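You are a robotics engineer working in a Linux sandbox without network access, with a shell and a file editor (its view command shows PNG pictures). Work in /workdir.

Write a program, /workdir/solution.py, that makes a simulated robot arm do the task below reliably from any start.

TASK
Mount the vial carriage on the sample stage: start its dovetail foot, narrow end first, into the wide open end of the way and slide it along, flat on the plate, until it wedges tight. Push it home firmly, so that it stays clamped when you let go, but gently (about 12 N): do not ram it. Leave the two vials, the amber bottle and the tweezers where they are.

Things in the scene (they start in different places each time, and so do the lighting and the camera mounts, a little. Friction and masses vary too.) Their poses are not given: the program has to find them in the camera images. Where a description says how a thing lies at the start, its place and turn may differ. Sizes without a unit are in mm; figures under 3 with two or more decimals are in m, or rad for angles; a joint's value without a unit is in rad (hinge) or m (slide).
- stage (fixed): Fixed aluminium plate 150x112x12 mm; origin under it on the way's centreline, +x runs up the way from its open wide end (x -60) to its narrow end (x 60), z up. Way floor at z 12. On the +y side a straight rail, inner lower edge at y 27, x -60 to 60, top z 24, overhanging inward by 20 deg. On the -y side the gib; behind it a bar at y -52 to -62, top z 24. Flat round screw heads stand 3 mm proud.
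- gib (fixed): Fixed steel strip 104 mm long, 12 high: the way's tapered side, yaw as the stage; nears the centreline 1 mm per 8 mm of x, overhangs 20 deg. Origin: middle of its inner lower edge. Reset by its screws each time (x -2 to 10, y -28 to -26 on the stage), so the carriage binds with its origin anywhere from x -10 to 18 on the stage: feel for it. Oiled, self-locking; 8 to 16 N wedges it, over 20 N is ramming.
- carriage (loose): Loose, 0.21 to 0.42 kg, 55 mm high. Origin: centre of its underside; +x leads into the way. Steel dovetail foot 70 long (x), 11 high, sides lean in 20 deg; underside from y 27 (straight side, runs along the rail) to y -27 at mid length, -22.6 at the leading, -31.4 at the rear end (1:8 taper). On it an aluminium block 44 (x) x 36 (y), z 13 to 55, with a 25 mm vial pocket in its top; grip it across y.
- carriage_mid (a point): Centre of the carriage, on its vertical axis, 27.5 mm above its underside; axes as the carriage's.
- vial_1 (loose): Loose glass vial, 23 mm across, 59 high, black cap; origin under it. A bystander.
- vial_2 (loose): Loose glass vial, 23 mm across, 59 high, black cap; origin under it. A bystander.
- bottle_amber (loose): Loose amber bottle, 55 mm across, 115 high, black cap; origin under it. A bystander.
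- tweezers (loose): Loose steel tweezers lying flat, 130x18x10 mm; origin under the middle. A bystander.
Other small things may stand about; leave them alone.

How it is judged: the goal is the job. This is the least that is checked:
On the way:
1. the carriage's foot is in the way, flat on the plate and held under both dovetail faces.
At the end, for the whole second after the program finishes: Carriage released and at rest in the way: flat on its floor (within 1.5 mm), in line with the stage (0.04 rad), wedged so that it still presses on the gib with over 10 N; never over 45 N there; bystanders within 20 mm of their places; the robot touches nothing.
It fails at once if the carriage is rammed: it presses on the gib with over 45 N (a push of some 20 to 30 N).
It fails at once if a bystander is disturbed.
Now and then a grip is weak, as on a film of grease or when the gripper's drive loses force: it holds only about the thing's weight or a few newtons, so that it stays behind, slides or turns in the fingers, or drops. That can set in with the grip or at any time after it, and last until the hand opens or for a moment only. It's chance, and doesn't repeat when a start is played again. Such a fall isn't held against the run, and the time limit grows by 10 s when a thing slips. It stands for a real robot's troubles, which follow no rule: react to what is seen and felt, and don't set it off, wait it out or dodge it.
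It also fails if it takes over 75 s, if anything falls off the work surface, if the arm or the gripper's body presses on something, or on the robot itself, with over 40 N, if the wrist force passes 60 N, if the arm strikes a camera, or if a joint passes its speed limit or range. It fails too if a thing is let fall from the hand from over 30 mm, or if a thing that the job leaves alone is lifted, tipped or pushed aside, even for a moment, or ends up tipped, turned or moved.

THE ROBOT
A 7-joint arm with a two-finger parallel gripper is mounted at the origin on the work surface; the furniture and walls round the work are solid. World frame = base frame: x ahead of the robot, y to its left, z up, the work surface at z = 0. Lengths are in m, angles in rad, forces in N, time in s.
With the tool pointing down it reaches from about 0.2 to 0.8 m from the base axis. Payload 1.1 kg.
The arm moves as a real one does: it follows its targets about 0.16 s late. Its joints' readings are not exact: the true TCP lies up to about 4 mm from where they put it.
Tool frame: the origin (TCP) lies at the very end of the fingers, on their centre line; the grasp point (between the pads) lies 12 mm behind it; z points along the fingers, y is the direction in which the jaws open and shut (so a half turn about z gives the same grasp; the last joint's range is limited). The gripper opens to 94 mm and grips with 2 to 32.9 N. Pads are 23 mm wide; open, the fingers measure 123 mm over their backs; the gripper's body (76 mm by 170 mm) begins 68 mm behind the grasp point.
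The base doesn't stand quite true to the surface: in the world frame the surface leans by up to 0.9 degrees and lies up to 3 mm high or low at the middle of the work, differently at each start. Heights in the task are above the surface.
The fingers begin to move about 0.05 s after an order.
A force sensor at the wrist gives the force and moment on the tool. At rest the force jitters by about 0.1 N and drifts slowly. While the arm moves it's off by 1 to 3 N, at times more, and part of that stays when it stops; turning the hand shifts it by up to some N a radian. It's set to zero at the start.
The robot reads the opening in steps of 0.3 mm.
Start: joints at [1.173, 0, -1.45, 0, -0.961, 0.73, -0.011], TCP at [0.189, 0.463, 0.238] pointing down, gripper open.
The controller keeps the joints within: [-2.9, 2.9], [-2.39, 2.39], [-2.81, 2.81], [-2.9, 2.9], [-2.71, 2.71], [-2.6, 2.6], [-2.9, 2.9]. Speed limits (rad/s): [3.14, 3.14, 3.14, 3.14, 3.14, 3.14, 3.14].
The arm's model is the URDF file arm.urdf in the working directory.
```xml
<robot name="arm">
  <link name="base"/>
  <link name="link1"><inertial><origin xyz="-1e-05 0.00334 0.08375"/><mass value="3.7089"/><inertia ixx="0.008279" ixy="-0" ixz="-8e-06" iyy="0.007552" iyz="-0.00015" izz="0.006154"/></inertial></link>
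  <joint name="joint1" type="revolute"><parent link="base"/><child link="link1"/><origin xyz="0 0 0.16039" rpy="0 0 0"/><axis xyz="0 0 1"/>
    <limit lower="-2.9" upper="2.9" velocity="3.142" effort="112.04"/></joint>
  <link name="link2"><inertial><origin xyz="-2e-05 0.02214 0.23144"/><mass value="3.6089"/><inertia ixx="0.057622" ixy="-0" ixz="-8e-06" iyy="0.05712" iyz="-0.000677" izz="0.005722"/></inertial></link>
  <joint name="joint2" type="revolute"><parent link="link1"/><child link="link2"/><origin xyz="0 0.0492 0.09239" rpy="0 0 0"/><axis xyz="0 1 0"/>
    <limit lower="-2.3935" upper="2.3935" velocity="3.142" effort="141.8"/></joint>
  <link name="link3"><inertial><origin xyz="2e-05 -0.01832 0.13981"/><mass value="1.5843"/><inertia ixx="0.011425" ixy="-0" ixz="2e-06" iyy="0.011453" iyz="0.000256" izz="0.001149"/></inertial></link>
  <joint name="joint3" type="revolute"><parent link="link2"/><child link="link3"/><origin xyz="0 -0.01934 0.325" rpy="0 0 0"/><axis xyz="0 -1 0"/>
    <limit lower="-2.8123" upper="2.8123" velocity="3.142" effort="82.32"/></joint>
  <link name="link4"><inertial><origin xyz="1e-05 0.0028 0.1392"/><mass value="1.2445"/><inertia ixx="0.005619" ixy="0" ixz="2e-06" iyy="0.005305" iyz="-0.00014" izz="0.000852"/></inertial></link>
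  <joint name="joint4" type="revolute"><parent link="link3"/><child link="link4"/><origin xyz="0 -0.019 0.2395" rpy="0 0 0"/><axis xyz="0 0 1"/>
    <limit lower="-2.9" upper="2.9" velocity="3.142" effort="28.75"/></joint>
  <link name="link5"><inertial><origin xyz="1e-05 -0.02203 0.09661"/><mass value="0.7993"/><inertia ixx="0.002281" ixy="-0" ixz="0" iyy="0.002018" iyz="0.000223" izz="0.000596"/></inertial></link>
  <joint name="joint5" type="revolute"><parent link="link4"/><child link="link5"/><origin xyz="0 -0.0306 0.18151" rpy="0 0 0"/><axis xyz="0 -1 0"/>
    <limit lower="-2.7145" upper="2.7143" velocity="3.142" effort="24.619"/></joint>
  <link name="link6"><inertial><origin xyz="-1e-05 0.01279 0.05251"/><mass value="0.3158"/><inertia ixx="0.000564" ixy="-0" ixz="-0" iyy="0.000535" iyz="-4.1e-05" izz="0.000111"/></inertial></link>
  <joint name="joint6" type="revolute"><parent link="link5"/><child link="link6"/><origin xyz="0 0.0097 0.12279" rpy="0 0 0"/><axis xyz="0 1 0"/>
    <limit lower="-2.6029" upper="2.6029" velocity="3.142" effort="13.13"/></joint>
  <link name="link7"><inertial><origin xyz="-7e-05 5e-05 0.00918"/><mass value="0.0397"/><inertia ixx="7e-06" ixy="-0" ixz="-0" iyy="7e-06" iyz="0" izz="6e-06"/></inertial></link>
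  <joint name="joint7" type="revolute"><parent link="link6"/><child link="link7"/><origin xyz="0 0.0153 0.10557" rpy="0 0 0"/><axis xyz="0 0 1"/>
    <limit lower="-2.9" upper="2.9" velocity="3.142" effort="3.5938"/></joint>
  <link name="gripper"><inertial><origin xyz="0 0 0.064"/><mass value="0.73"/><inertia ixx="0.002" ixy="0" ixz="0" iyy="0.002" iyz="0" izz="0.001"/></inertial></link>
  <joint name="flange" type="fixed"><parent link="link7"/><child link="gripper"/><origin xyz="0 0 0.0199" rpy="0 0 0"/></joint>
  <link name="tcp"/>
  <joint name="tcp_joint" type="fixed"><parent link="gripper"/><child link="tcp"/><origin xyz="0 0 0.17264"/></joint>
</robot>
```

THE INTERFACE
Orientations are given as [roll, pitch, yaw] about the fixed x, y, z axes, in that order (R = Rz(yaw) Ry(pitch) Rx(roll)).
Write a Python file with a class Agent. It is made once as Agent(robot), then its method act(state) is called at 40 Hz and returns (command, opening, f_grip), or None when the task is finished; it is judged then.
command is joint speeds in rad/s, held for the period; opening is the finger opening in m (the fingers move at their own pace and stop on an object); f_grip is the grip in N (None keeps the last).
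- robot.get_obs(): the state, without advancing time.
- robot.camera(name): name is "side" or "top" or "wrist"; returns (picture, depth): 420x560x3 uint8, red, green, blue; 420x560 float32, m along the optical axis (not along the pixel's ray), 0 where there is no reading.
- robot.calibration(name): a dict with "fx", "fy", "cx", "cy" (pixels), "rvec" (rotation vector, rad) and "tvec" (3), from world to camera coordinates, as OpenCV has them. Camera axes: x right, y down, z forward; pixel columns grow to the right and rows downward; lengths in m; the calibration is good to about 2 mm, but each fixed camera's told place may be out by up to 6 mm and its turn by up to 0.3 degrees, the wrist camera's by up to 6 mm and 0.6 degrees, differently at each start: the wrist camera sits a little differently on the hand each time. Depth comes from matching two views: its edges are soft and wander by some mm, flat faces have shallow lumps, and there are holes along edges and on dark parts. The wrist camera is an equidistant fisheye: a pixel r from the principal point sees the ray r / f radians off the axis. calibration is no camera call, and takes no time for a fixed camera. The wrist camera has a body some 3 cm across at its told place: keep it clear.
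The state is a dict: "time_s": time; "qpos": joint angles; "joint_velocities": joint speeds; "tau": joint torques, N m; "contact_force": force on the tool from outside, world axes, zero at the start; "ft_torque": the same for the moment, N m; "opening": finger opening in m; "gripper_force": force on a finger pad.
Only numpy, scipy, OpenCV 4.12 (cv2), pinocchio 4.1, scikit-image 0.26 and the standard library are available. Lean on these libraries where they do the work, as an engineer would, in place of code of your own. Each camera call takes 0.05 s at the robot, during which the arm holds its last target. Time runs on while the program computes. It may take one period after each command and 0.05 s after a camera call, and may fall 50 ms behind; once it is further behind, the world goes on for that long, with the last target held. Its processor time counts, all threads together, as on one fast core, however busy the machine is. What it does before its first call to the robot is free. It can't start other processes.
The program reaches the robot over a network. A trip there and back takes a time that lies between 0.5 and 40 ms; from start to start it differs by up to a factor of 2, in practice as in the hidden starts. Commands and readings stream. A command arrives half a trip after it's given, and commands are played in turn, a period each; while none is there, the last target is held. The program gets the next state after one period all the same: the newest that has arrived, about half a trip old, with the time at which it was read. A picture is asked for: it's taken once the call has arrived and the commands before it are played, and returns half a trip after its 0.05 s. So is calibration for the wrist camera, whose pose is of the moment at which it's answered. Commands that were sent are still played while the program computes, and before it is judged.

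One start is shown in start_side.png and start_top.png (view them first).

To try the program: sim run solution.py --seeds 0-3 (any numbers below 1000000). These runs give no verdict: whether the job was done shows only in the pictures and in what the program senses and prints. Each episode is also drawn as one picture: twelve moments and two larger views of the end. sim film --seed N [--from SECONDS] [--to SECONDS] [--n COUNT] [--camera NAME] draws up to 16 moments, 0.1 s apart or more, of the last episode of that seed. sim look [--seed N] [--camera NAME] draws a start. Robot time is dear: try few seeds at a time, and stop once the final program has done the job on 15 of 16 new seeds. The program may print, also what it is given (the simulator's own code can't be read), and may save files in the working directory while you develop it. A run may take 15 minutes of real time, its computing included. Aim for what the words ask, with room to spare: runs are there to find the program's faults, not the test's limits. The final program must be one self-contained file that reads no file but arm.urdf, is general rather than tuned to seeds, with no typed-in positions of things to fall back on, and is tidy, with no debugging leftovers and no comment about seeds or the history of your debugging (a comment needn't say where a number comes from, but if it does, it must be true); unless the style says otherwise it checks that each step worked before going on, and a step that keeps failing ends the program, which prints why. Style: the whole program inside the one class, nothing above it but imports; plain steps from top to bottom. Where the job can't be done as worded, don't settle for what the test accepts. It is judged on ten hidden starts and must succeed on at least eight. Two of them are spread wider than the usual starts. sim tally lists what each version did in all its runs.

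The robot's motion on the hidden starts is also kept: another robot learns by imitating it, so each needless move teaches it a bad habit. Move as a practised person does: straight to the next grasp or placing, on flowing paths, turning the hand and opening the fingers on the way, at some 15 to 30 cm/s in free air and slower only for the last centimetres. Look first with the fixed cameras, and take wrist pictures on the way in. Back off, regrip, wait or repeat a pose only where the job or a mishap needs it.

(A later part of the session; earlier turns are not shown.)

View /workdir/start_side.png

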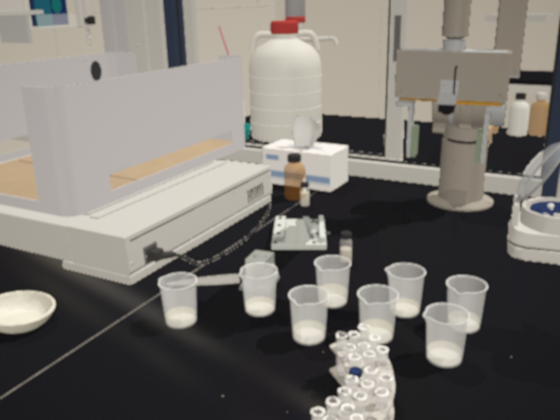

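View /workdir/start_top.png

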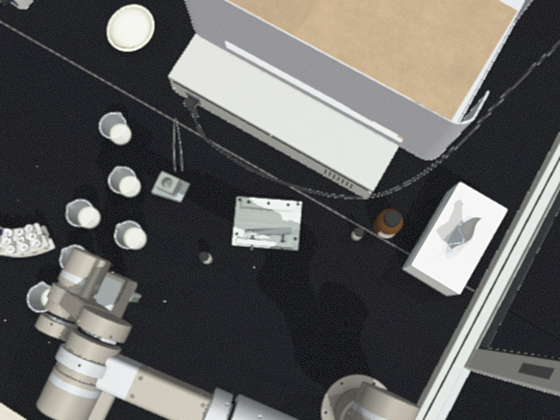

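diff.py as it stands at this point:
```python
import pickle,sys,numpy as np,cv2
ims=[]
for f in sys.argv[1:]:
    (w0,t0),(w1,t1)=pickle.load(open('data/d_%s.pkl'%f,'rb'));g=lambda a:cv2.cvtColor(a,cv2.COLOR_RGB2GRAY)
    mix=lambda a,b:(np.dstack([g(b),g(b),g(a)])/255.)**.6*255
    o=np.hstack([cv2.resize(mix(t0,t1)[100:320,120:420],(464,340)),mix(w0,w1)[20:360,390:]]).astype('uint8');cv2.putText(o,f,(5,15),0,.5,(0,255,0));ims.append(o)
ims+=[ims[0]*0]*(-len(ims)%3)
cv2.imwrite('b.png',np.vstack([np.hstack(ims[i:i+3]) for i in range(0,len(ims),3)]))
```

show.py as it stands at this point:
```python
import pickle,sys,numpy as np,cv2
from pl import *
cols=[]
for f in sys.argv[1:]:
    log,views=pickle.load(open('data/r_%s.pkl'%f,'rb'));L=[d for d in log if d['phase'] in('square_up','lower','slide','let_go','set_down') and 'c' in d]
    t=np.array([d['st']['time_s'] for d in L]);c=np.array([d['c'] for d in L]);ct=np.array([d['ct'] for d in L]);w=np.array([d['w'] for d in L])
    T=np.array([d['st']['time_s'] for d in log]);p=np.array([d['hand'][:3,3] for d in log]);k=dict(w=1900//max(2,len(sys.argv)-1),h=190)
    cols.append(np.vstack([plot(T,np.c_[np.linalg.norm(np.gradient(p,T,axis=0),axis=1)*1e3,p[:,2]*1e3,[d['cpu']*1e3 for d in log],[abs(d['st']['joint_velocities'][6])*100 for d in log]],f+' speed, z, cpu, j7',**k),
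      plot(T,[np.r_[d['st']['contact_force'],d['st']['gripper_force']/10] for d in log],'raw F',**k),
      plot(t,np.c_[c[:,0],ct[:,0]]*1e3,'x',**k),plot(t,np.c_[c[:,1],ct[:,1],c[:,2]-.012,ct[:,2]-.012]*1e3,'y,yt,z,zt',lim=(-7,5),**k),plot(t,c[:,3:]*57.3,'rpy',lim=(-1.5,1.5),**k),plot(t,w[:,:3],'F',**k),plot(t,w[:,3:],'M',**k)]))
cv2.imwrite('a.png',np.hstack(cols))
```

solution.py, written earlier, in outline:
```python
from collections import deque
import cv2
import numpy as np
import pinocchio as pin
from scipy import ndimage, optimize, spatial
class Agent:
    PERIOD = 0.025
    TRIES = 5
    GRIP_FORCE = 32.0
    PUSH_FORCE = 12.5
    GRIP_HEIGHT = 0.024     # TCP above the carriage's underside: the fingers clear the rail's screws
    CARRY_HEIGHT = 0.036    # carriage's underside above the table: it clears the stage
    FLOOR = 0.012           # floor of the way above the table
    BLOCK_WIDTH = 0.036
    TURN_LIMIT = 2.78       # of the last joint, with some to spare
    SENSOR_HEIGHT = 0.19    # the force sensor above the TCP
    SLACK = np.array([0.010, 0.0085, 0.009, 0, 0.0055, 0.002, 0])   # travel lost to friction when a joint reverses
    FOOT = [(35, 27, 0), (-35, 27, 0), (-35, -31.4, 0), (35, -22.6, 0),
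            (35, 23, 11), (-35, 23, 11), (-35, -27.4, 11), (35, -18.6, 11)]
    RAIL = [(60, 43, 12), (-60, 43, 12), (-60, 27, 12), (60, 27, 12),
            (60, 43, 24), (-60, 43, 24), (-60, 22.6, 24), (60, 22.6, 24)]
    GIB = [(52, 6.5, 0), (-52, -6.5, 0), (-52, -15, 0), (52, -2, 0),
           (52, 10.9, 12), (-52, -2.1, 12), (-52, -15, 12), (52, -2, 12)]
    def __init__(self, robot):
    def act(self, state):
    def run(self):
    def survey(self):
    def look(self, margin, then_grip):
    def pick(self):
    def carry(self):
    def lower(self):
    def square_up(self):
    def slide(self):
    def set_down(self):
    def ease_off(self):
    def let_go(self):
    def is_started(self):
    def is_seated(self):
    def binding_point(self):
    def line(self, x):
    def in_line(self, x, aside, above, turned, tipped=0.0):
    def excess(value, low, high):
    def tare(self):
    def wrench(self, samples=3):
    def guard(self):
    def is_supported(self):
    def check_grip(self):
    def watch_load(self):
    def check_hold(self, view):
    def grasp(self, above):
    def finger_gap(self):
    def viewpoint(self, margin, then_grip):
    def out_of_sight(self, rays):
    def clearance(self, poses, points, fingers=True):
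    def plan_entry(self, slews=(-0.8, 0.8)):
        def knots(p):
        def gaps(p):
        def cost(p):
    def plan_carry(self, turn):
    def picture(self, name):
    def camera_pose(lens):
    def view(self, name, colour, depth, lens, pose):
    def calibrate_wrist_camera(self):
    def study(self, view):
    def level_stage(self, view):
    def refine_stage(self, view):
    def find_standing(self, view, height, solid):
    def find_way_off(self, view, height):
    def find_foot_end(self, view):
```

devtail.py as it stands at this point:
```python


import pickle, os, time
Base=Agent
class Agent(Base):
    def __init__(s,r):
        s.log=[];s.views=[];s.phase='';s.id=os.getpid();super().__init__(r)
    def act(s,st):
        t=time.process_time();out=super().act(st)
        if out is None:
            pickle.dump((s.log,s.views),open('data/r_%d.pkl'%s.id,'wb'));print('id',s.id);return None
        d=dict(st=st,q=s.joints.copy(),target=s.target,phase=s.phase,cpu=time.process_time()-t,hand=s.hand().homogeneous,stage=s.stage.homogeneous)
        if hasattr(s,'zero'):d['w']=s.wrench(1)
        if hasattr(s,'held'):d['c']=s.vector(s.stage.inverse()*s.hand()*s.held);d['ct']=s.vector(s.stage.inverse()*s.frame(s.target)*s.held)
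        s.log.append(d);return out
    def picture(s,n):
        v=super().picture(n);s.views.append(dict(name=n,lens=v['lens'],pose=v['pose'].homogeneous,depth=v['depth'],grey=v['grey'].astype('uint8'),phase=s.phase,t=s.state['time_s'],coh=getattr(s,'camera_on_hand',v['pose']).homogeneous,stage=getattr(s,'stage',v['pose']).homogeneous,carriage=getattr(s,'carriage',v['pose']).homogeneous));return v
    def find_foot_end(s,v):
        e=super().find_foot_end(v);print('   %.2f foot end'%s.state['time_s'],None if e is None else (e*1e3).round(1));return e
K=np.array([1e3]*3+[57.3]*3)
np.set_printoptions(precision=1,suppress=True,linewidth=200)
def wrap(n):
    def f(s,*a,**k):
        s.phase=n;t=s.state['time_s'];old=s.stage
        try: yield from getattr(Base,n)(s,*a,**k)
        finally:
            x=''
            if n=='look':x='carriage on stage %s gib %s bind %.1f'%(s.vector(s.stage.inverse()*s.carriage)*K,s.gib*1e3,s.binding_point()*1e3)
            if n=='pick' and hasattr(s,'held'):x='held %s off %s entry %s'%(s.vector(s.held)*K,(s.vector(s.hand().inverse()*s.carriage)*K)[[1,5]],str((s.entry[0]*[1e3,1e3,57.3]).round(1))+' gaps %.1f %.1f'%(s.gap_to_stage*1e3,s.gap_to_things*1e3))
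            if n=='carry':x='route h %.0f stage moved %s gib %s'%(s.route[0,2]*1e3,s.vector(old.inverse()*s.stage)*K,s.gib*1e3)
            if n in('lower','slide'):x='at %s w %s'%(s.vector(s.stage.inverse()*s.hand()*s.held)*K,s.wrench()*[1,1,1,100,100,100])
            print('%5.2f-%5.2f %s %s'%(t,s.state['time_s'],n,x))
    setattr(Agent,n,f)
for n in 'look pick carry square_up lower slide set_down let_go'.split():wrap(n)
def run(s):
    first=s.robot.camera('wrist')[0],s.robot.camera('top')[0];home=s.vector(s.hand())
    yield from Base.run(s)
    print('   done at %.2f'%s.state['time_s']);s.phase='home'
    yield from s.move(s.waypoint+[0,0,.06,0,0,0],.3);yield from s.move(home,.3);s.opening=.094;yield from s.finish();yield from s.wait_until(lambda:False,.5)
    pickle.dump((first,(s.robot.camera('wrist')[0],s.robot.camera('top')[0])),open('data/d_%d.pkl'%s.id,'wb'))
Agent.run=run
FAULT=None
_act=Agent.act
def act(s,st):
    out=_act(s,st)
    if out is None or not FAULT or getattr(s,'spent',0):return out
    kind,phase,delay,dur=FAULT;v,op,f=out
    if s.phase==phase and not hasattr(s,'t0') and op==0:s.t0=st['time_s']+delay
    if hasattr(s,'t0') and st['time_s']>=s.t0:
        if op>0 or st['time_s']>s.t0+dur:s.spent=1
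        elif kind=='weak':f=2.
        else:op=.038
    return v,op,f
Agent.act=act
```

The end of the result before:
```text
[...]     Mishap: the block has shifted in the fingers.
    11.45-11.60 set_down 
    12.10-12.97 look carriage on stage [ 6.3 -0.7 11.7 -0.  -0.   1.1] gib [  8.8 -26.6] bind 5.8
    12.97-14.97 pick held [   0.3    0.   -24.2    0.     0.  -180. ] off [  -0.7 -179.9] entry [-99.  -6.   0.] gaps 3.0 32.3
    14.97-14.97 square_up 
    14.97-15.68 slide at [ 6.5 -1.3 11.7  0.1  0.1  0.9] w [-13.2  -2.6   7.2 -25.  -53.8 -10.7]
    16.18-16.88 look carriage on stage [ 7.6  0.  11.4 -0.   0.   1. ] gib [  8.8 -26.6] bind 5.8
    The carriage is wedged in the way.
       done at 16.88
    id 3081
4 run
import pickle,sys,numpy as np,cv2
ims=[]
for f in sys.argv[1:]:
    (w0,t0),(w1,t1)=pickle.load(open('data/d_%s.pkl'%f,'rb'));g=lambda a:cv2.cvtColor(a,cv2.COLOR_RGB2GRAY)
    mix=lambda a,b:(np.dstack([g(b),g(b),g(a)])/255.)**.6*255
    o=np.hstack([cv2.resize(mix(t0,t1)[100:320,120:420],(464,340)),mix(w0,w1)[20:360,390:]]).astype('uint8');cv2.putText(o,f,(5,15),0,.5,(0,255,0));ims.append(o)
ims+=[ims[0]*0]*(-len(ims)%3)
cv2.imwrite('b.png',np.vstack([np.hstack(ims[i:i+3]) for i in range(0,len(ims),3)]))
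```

```bash
cd /workdir && python diff.py 3076 3075 3078 3081; python show.py 3081
```

View /workdir/b.png

View /workdir/a.png

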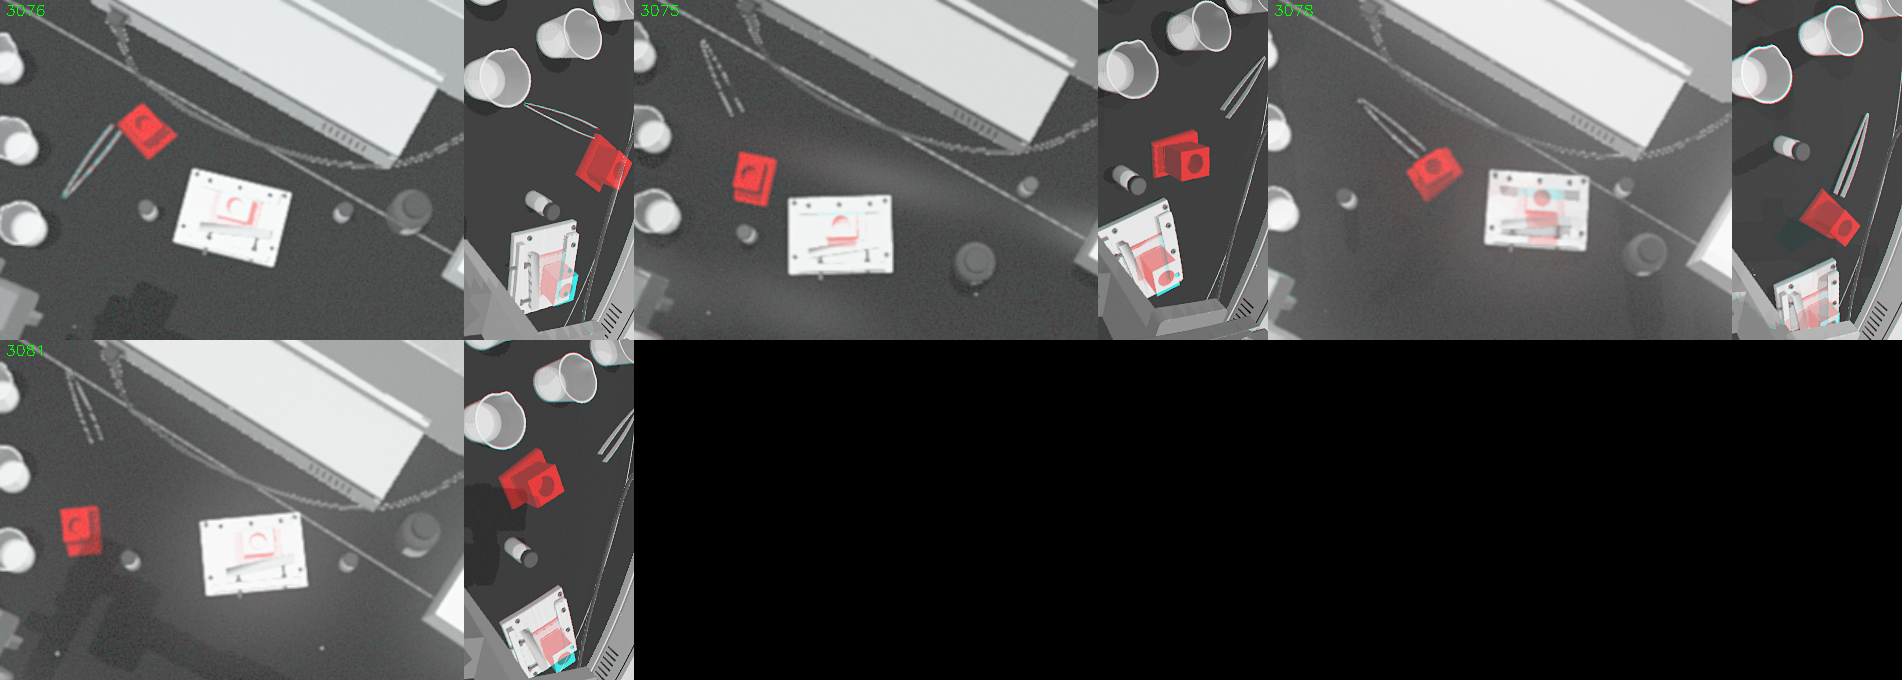

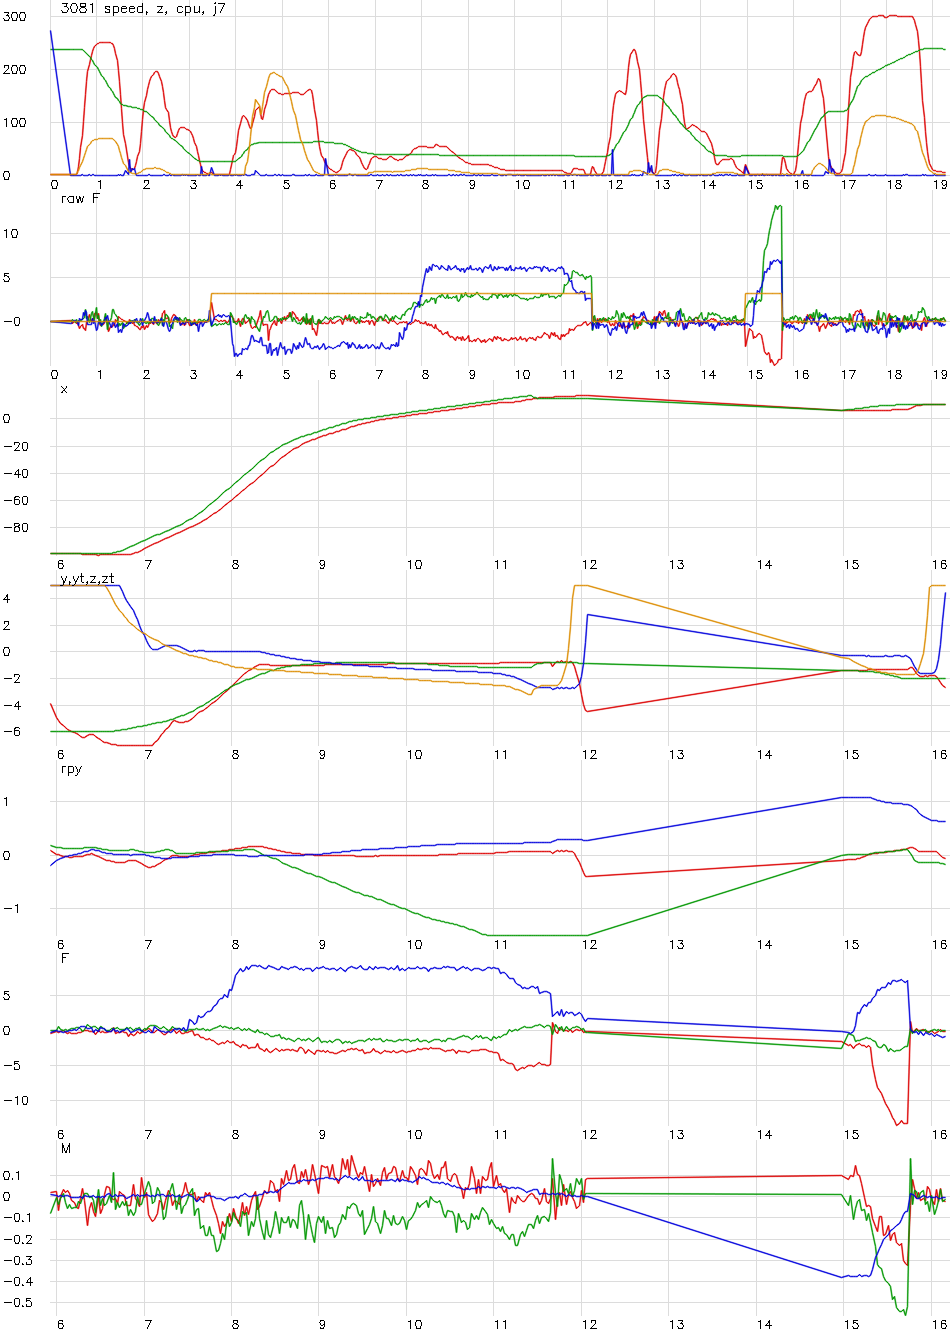

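```bash
cd /workdir && sim tally | tail -4; python - <<'EOF'
import pickle,numpy as np,cv2
(w0,t0),(w1,t1)=pickle.load(open('data/d_3076.pkl','rb'));g=lambda a:cv2.cvtColor(a,cv2.COLOR_RGB2GRAY)
mix=lambda a,b:(np.dstack([g(b),g(b),g(a)])/255.)**.6*255
a=cv2.resize(mix(t0,t1)[150:240,150:240],(720,720),interpolation=cv2.INTER_CUBIC);b=cv2.resize(mix(w0,w1)[70:220,410:560],(720,720),interpolation=cv2.INTER_CUBIC)
cv2.imwrite('b.png',np.hstack([a,b]).clip(0,255).astype('uint8'))
EOF
python show.py 3076
```

View /workdir/b.png

```text
version 21, dev.py: 1 runs, on seeds 15; peak wrist force 17 N, highest fall 12 mm, largest shift of a thing to be left alone 0 mm
version 22, dev.py: 4 runs, on seeds 20-23; peak wrist force 16 N, highest fall 0 mm, largest shift of a thing to be left alone 3 mm
version 23, dev.py: 4 runs, on seeds 0,24-26; peak wrist force 16 N, highest fall 0 mm, largest shift of a thing to be left alone 4 mm
The program as it stands hasn't run.
```

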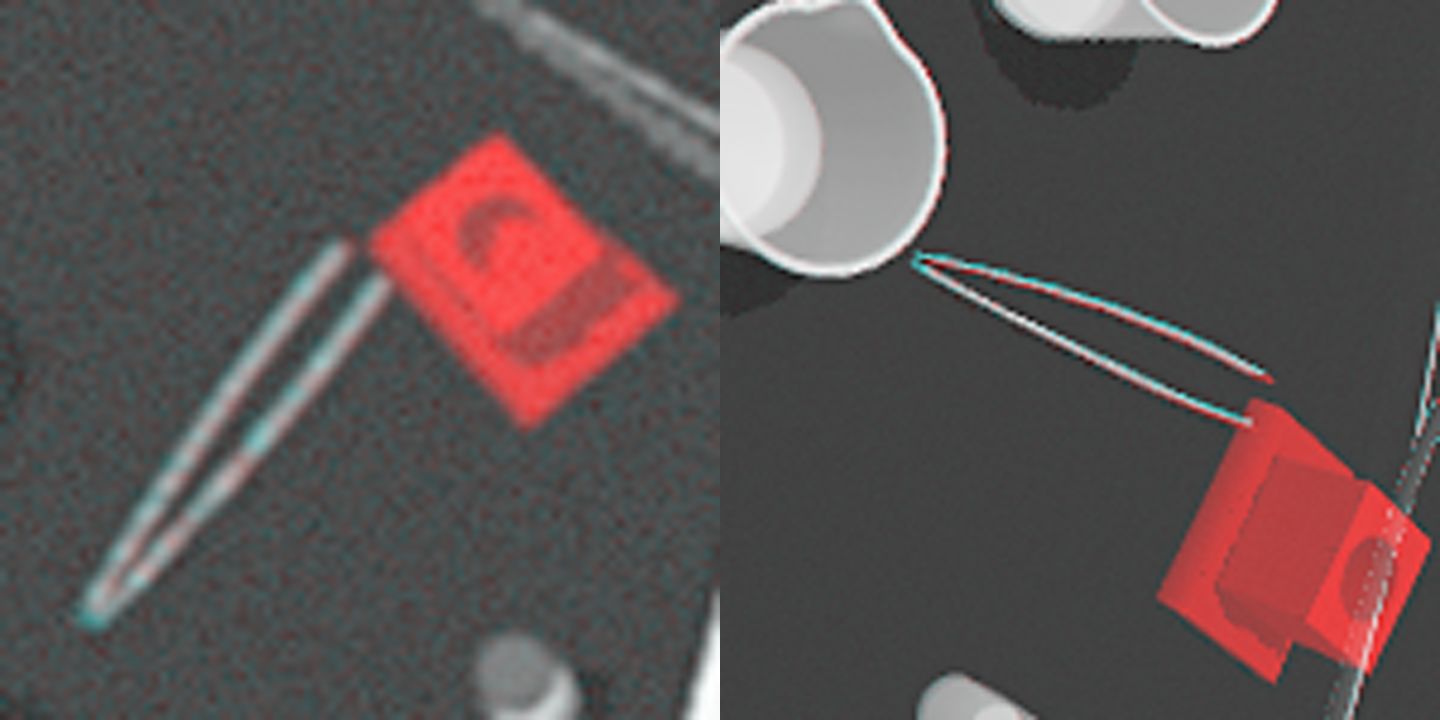

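```bash
cd /workdir && python - <<'EOF'
import pickle,numpy as np,cv2
rows=[]
for i in [2964,2965,2962,2963,3076]:
    log,views=pickle.load(open('data/r_%d.pkl'%i,'rb'))
    w=[v for v in views if v['name']=='wrist']
    print(i,[(v['phase'],round(v['t'],2)) for v in w])
    r=[((v['grey']/255.)**.7*255).astype('uint8') for v in w[:3]]
    cv2.putText(r[0],str(i),(5,15),0,.5,255);rows.append(np.hstack(r))
cv2.imwrite('b.png',np.vstack(rows))
EOF
```

View /workdir/b.png

```text
2964 [('look', 1.68), ('pick', 3.51), ('carry', 5.46), ('look', 11.38)]
2965 [('look', 1.67), ('pick', 3.33), ('carry', 5.7), ('look', 11.22)]
2962 [('look', 1.74), ('pick', 3.47), ('carry', 5.2), ('look', 10.6)]
2963 [('look', 1.99), ('pick', 4.08), ('carry', 6.22), ('look', 12.16)]
3076 [('look', 1.85), ('pick', 4.09), ('carry', 6.5), ('look', 12.4)]
```

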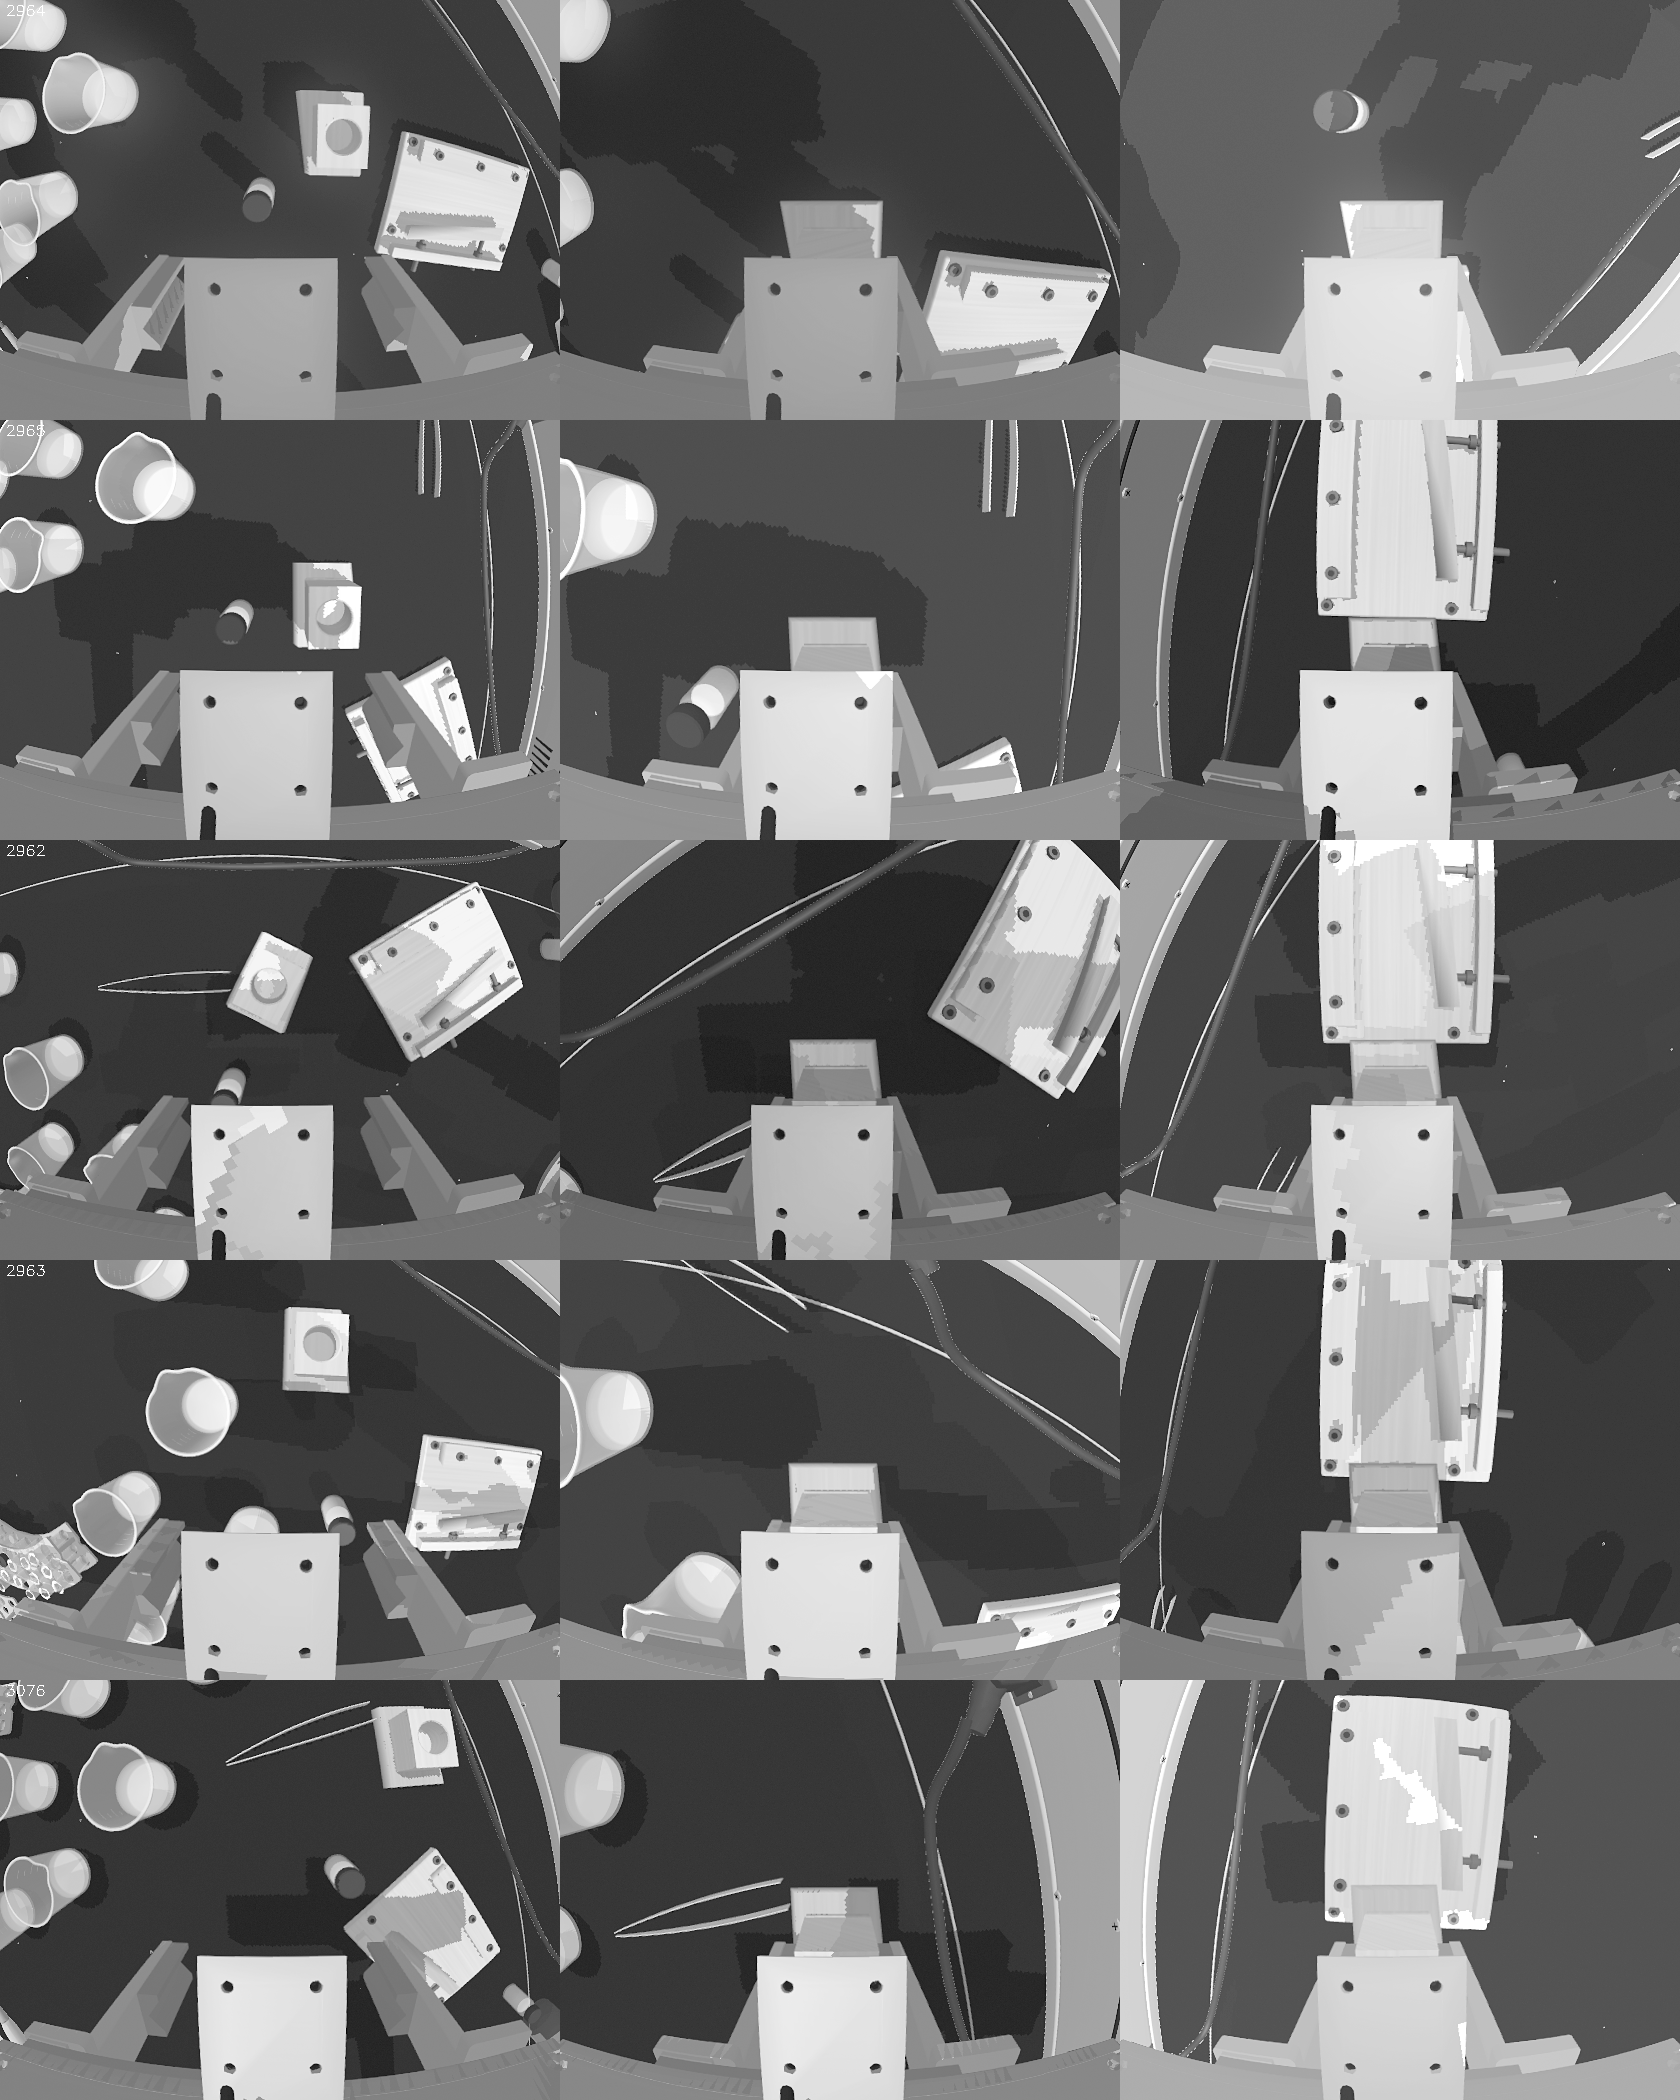

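```bash
cd /workdir && cat > nudge.py <<'EOF'

def act2(s,st):
    out=act(s,st)
    if out is None:return out
    if out[1]==0 and not hasattr(s,'shot'):
        s.shot=1;s.phase='open';s.picture('wrist');s.phase='pick';print('away',s.away)
    return out
Agent.act=act2
def run(s):
    s.survey();yield from s.look(.008,True);yield from s.pick()
    g=s.carry();z=s.hand().translation[2];marks=[.006,.014,.03]
    for v in g:
        yield v
        if s.hand().translation[2]>z+marks[0]:
            marks.pop(0);s.picture('wrist')
            if not marks:break
Agent.run=run
EOF
cat > ortho.py <<'EOF'
import pickle,sys,numpy as np,cv2,pinocchio as pin
from solution import Agent
A=Agent.__new__(Agent);rows=[]
for f in sys.argv[1:]:
    log,views=pickle.load(open('data/r_%s.pkl'%f,'rb'));w=[v for v in views if v['name']=='wrist']
    C=pin.SE3(w[2]['carriage']);r=[]
    y,x=np.meshgrid(np.arange(.17,-.04,-.0004),np.arange(.1,-.1,-.0004));P=A.apply(C,np.stack([x,y,x*0+.005],-1))
    for v in w[:6]:
        v['pose']=pin.SE3(v['pose']);px=A.project(v,P)[0].astype('float32');r.append(cv2.remap(v['grey'],px[...,0],px[...,1],cv2.INTER_CUBIC))
    r=[np.dstack([b,b,a]) for a,b in zip(r[:-1],r[1:])];rows.append(np.hstack(r[1:]))
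cv2.imwrite('b.png',((np.vstack(rows)/255.)**.7*255).astype('uint8'))
EOF
cat solution.py devtail.py nudge.py > dev.py; sim run dev.py --seeds 0,22 | tee out.txt; python ortho.py $(grep " id " out.txt | awk '{print $2}'); sim tally | tail -2
```

View /workdir/b.png

```text
seed 0: ran (6.52 s, 0.46 s of it while the program computed)
  peaks (forces smoothed over 0.04 s; joint_speed as a share of its limit): {'wrist_N': 2.58, 'joint_speed': 0.58}
  printed:
     0.00- 2.25 look carriage on stage [-158.2   86.6   -0.1   -0.    -0.   145.6] gib [  8.9 -26.5] bind 5.3
    away [ 0.7 -0.7]
       4.17 foot end [ 38.4 -14.2]
     2.25- 4.17 pick held [   1.     0.   -25.2   -0.     0.2 -180. ] off [  0.2 175. ] entry [-86.7   5.8 -41.7] gaps 1.7 3.2
     4.17- 5.17 carry route h 36 stage moved [0. 0. 0. 0. 0. 0.] gib [  8.9 -26.5]
    id 3260
seed 22: ran (5.89 s, 0.14 s of it while the program computed)
  peaks (forces smoothed over 0.04 s; joint_speed as a share of its limit): {'wrist_N': 2.59, 'joint_speed': 0.33}
  printed:
     0.00- 1.98 look carriage on stage [-142.2   65.7    0.2   -0.     0.    28.6] gib [  5.6 -26.2] bind -0.7
    away [-0.8 -0.6]
       3.53 foot end [ 36.  -14.4]
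     1.98- 3.53 pick held [  0.2   0.  -25.1   0.   -0.    0. ] off [-1.3 -0. ] entry [-99.  -6.   0.] gaps 3.0 1000.0
     3.53- 4.54 carry route h 36 stage moved [ 0.  0.  0.  0. -0.  0.] gib [  5.6 -26.2]
    id 3258
seed 0 drawn, picture: /workdir/pics/film_70_0.png
seed 22 drawn, picture: /workdir/pics/film_70_22.png
2 run
version 24, dev.py: 2 runs, on seeds 0,22; peak wrist force 3 N, highest fall 0 mm, largest shift of a thing to be left alone 3 mm
The program as it stands hasn't run.
```

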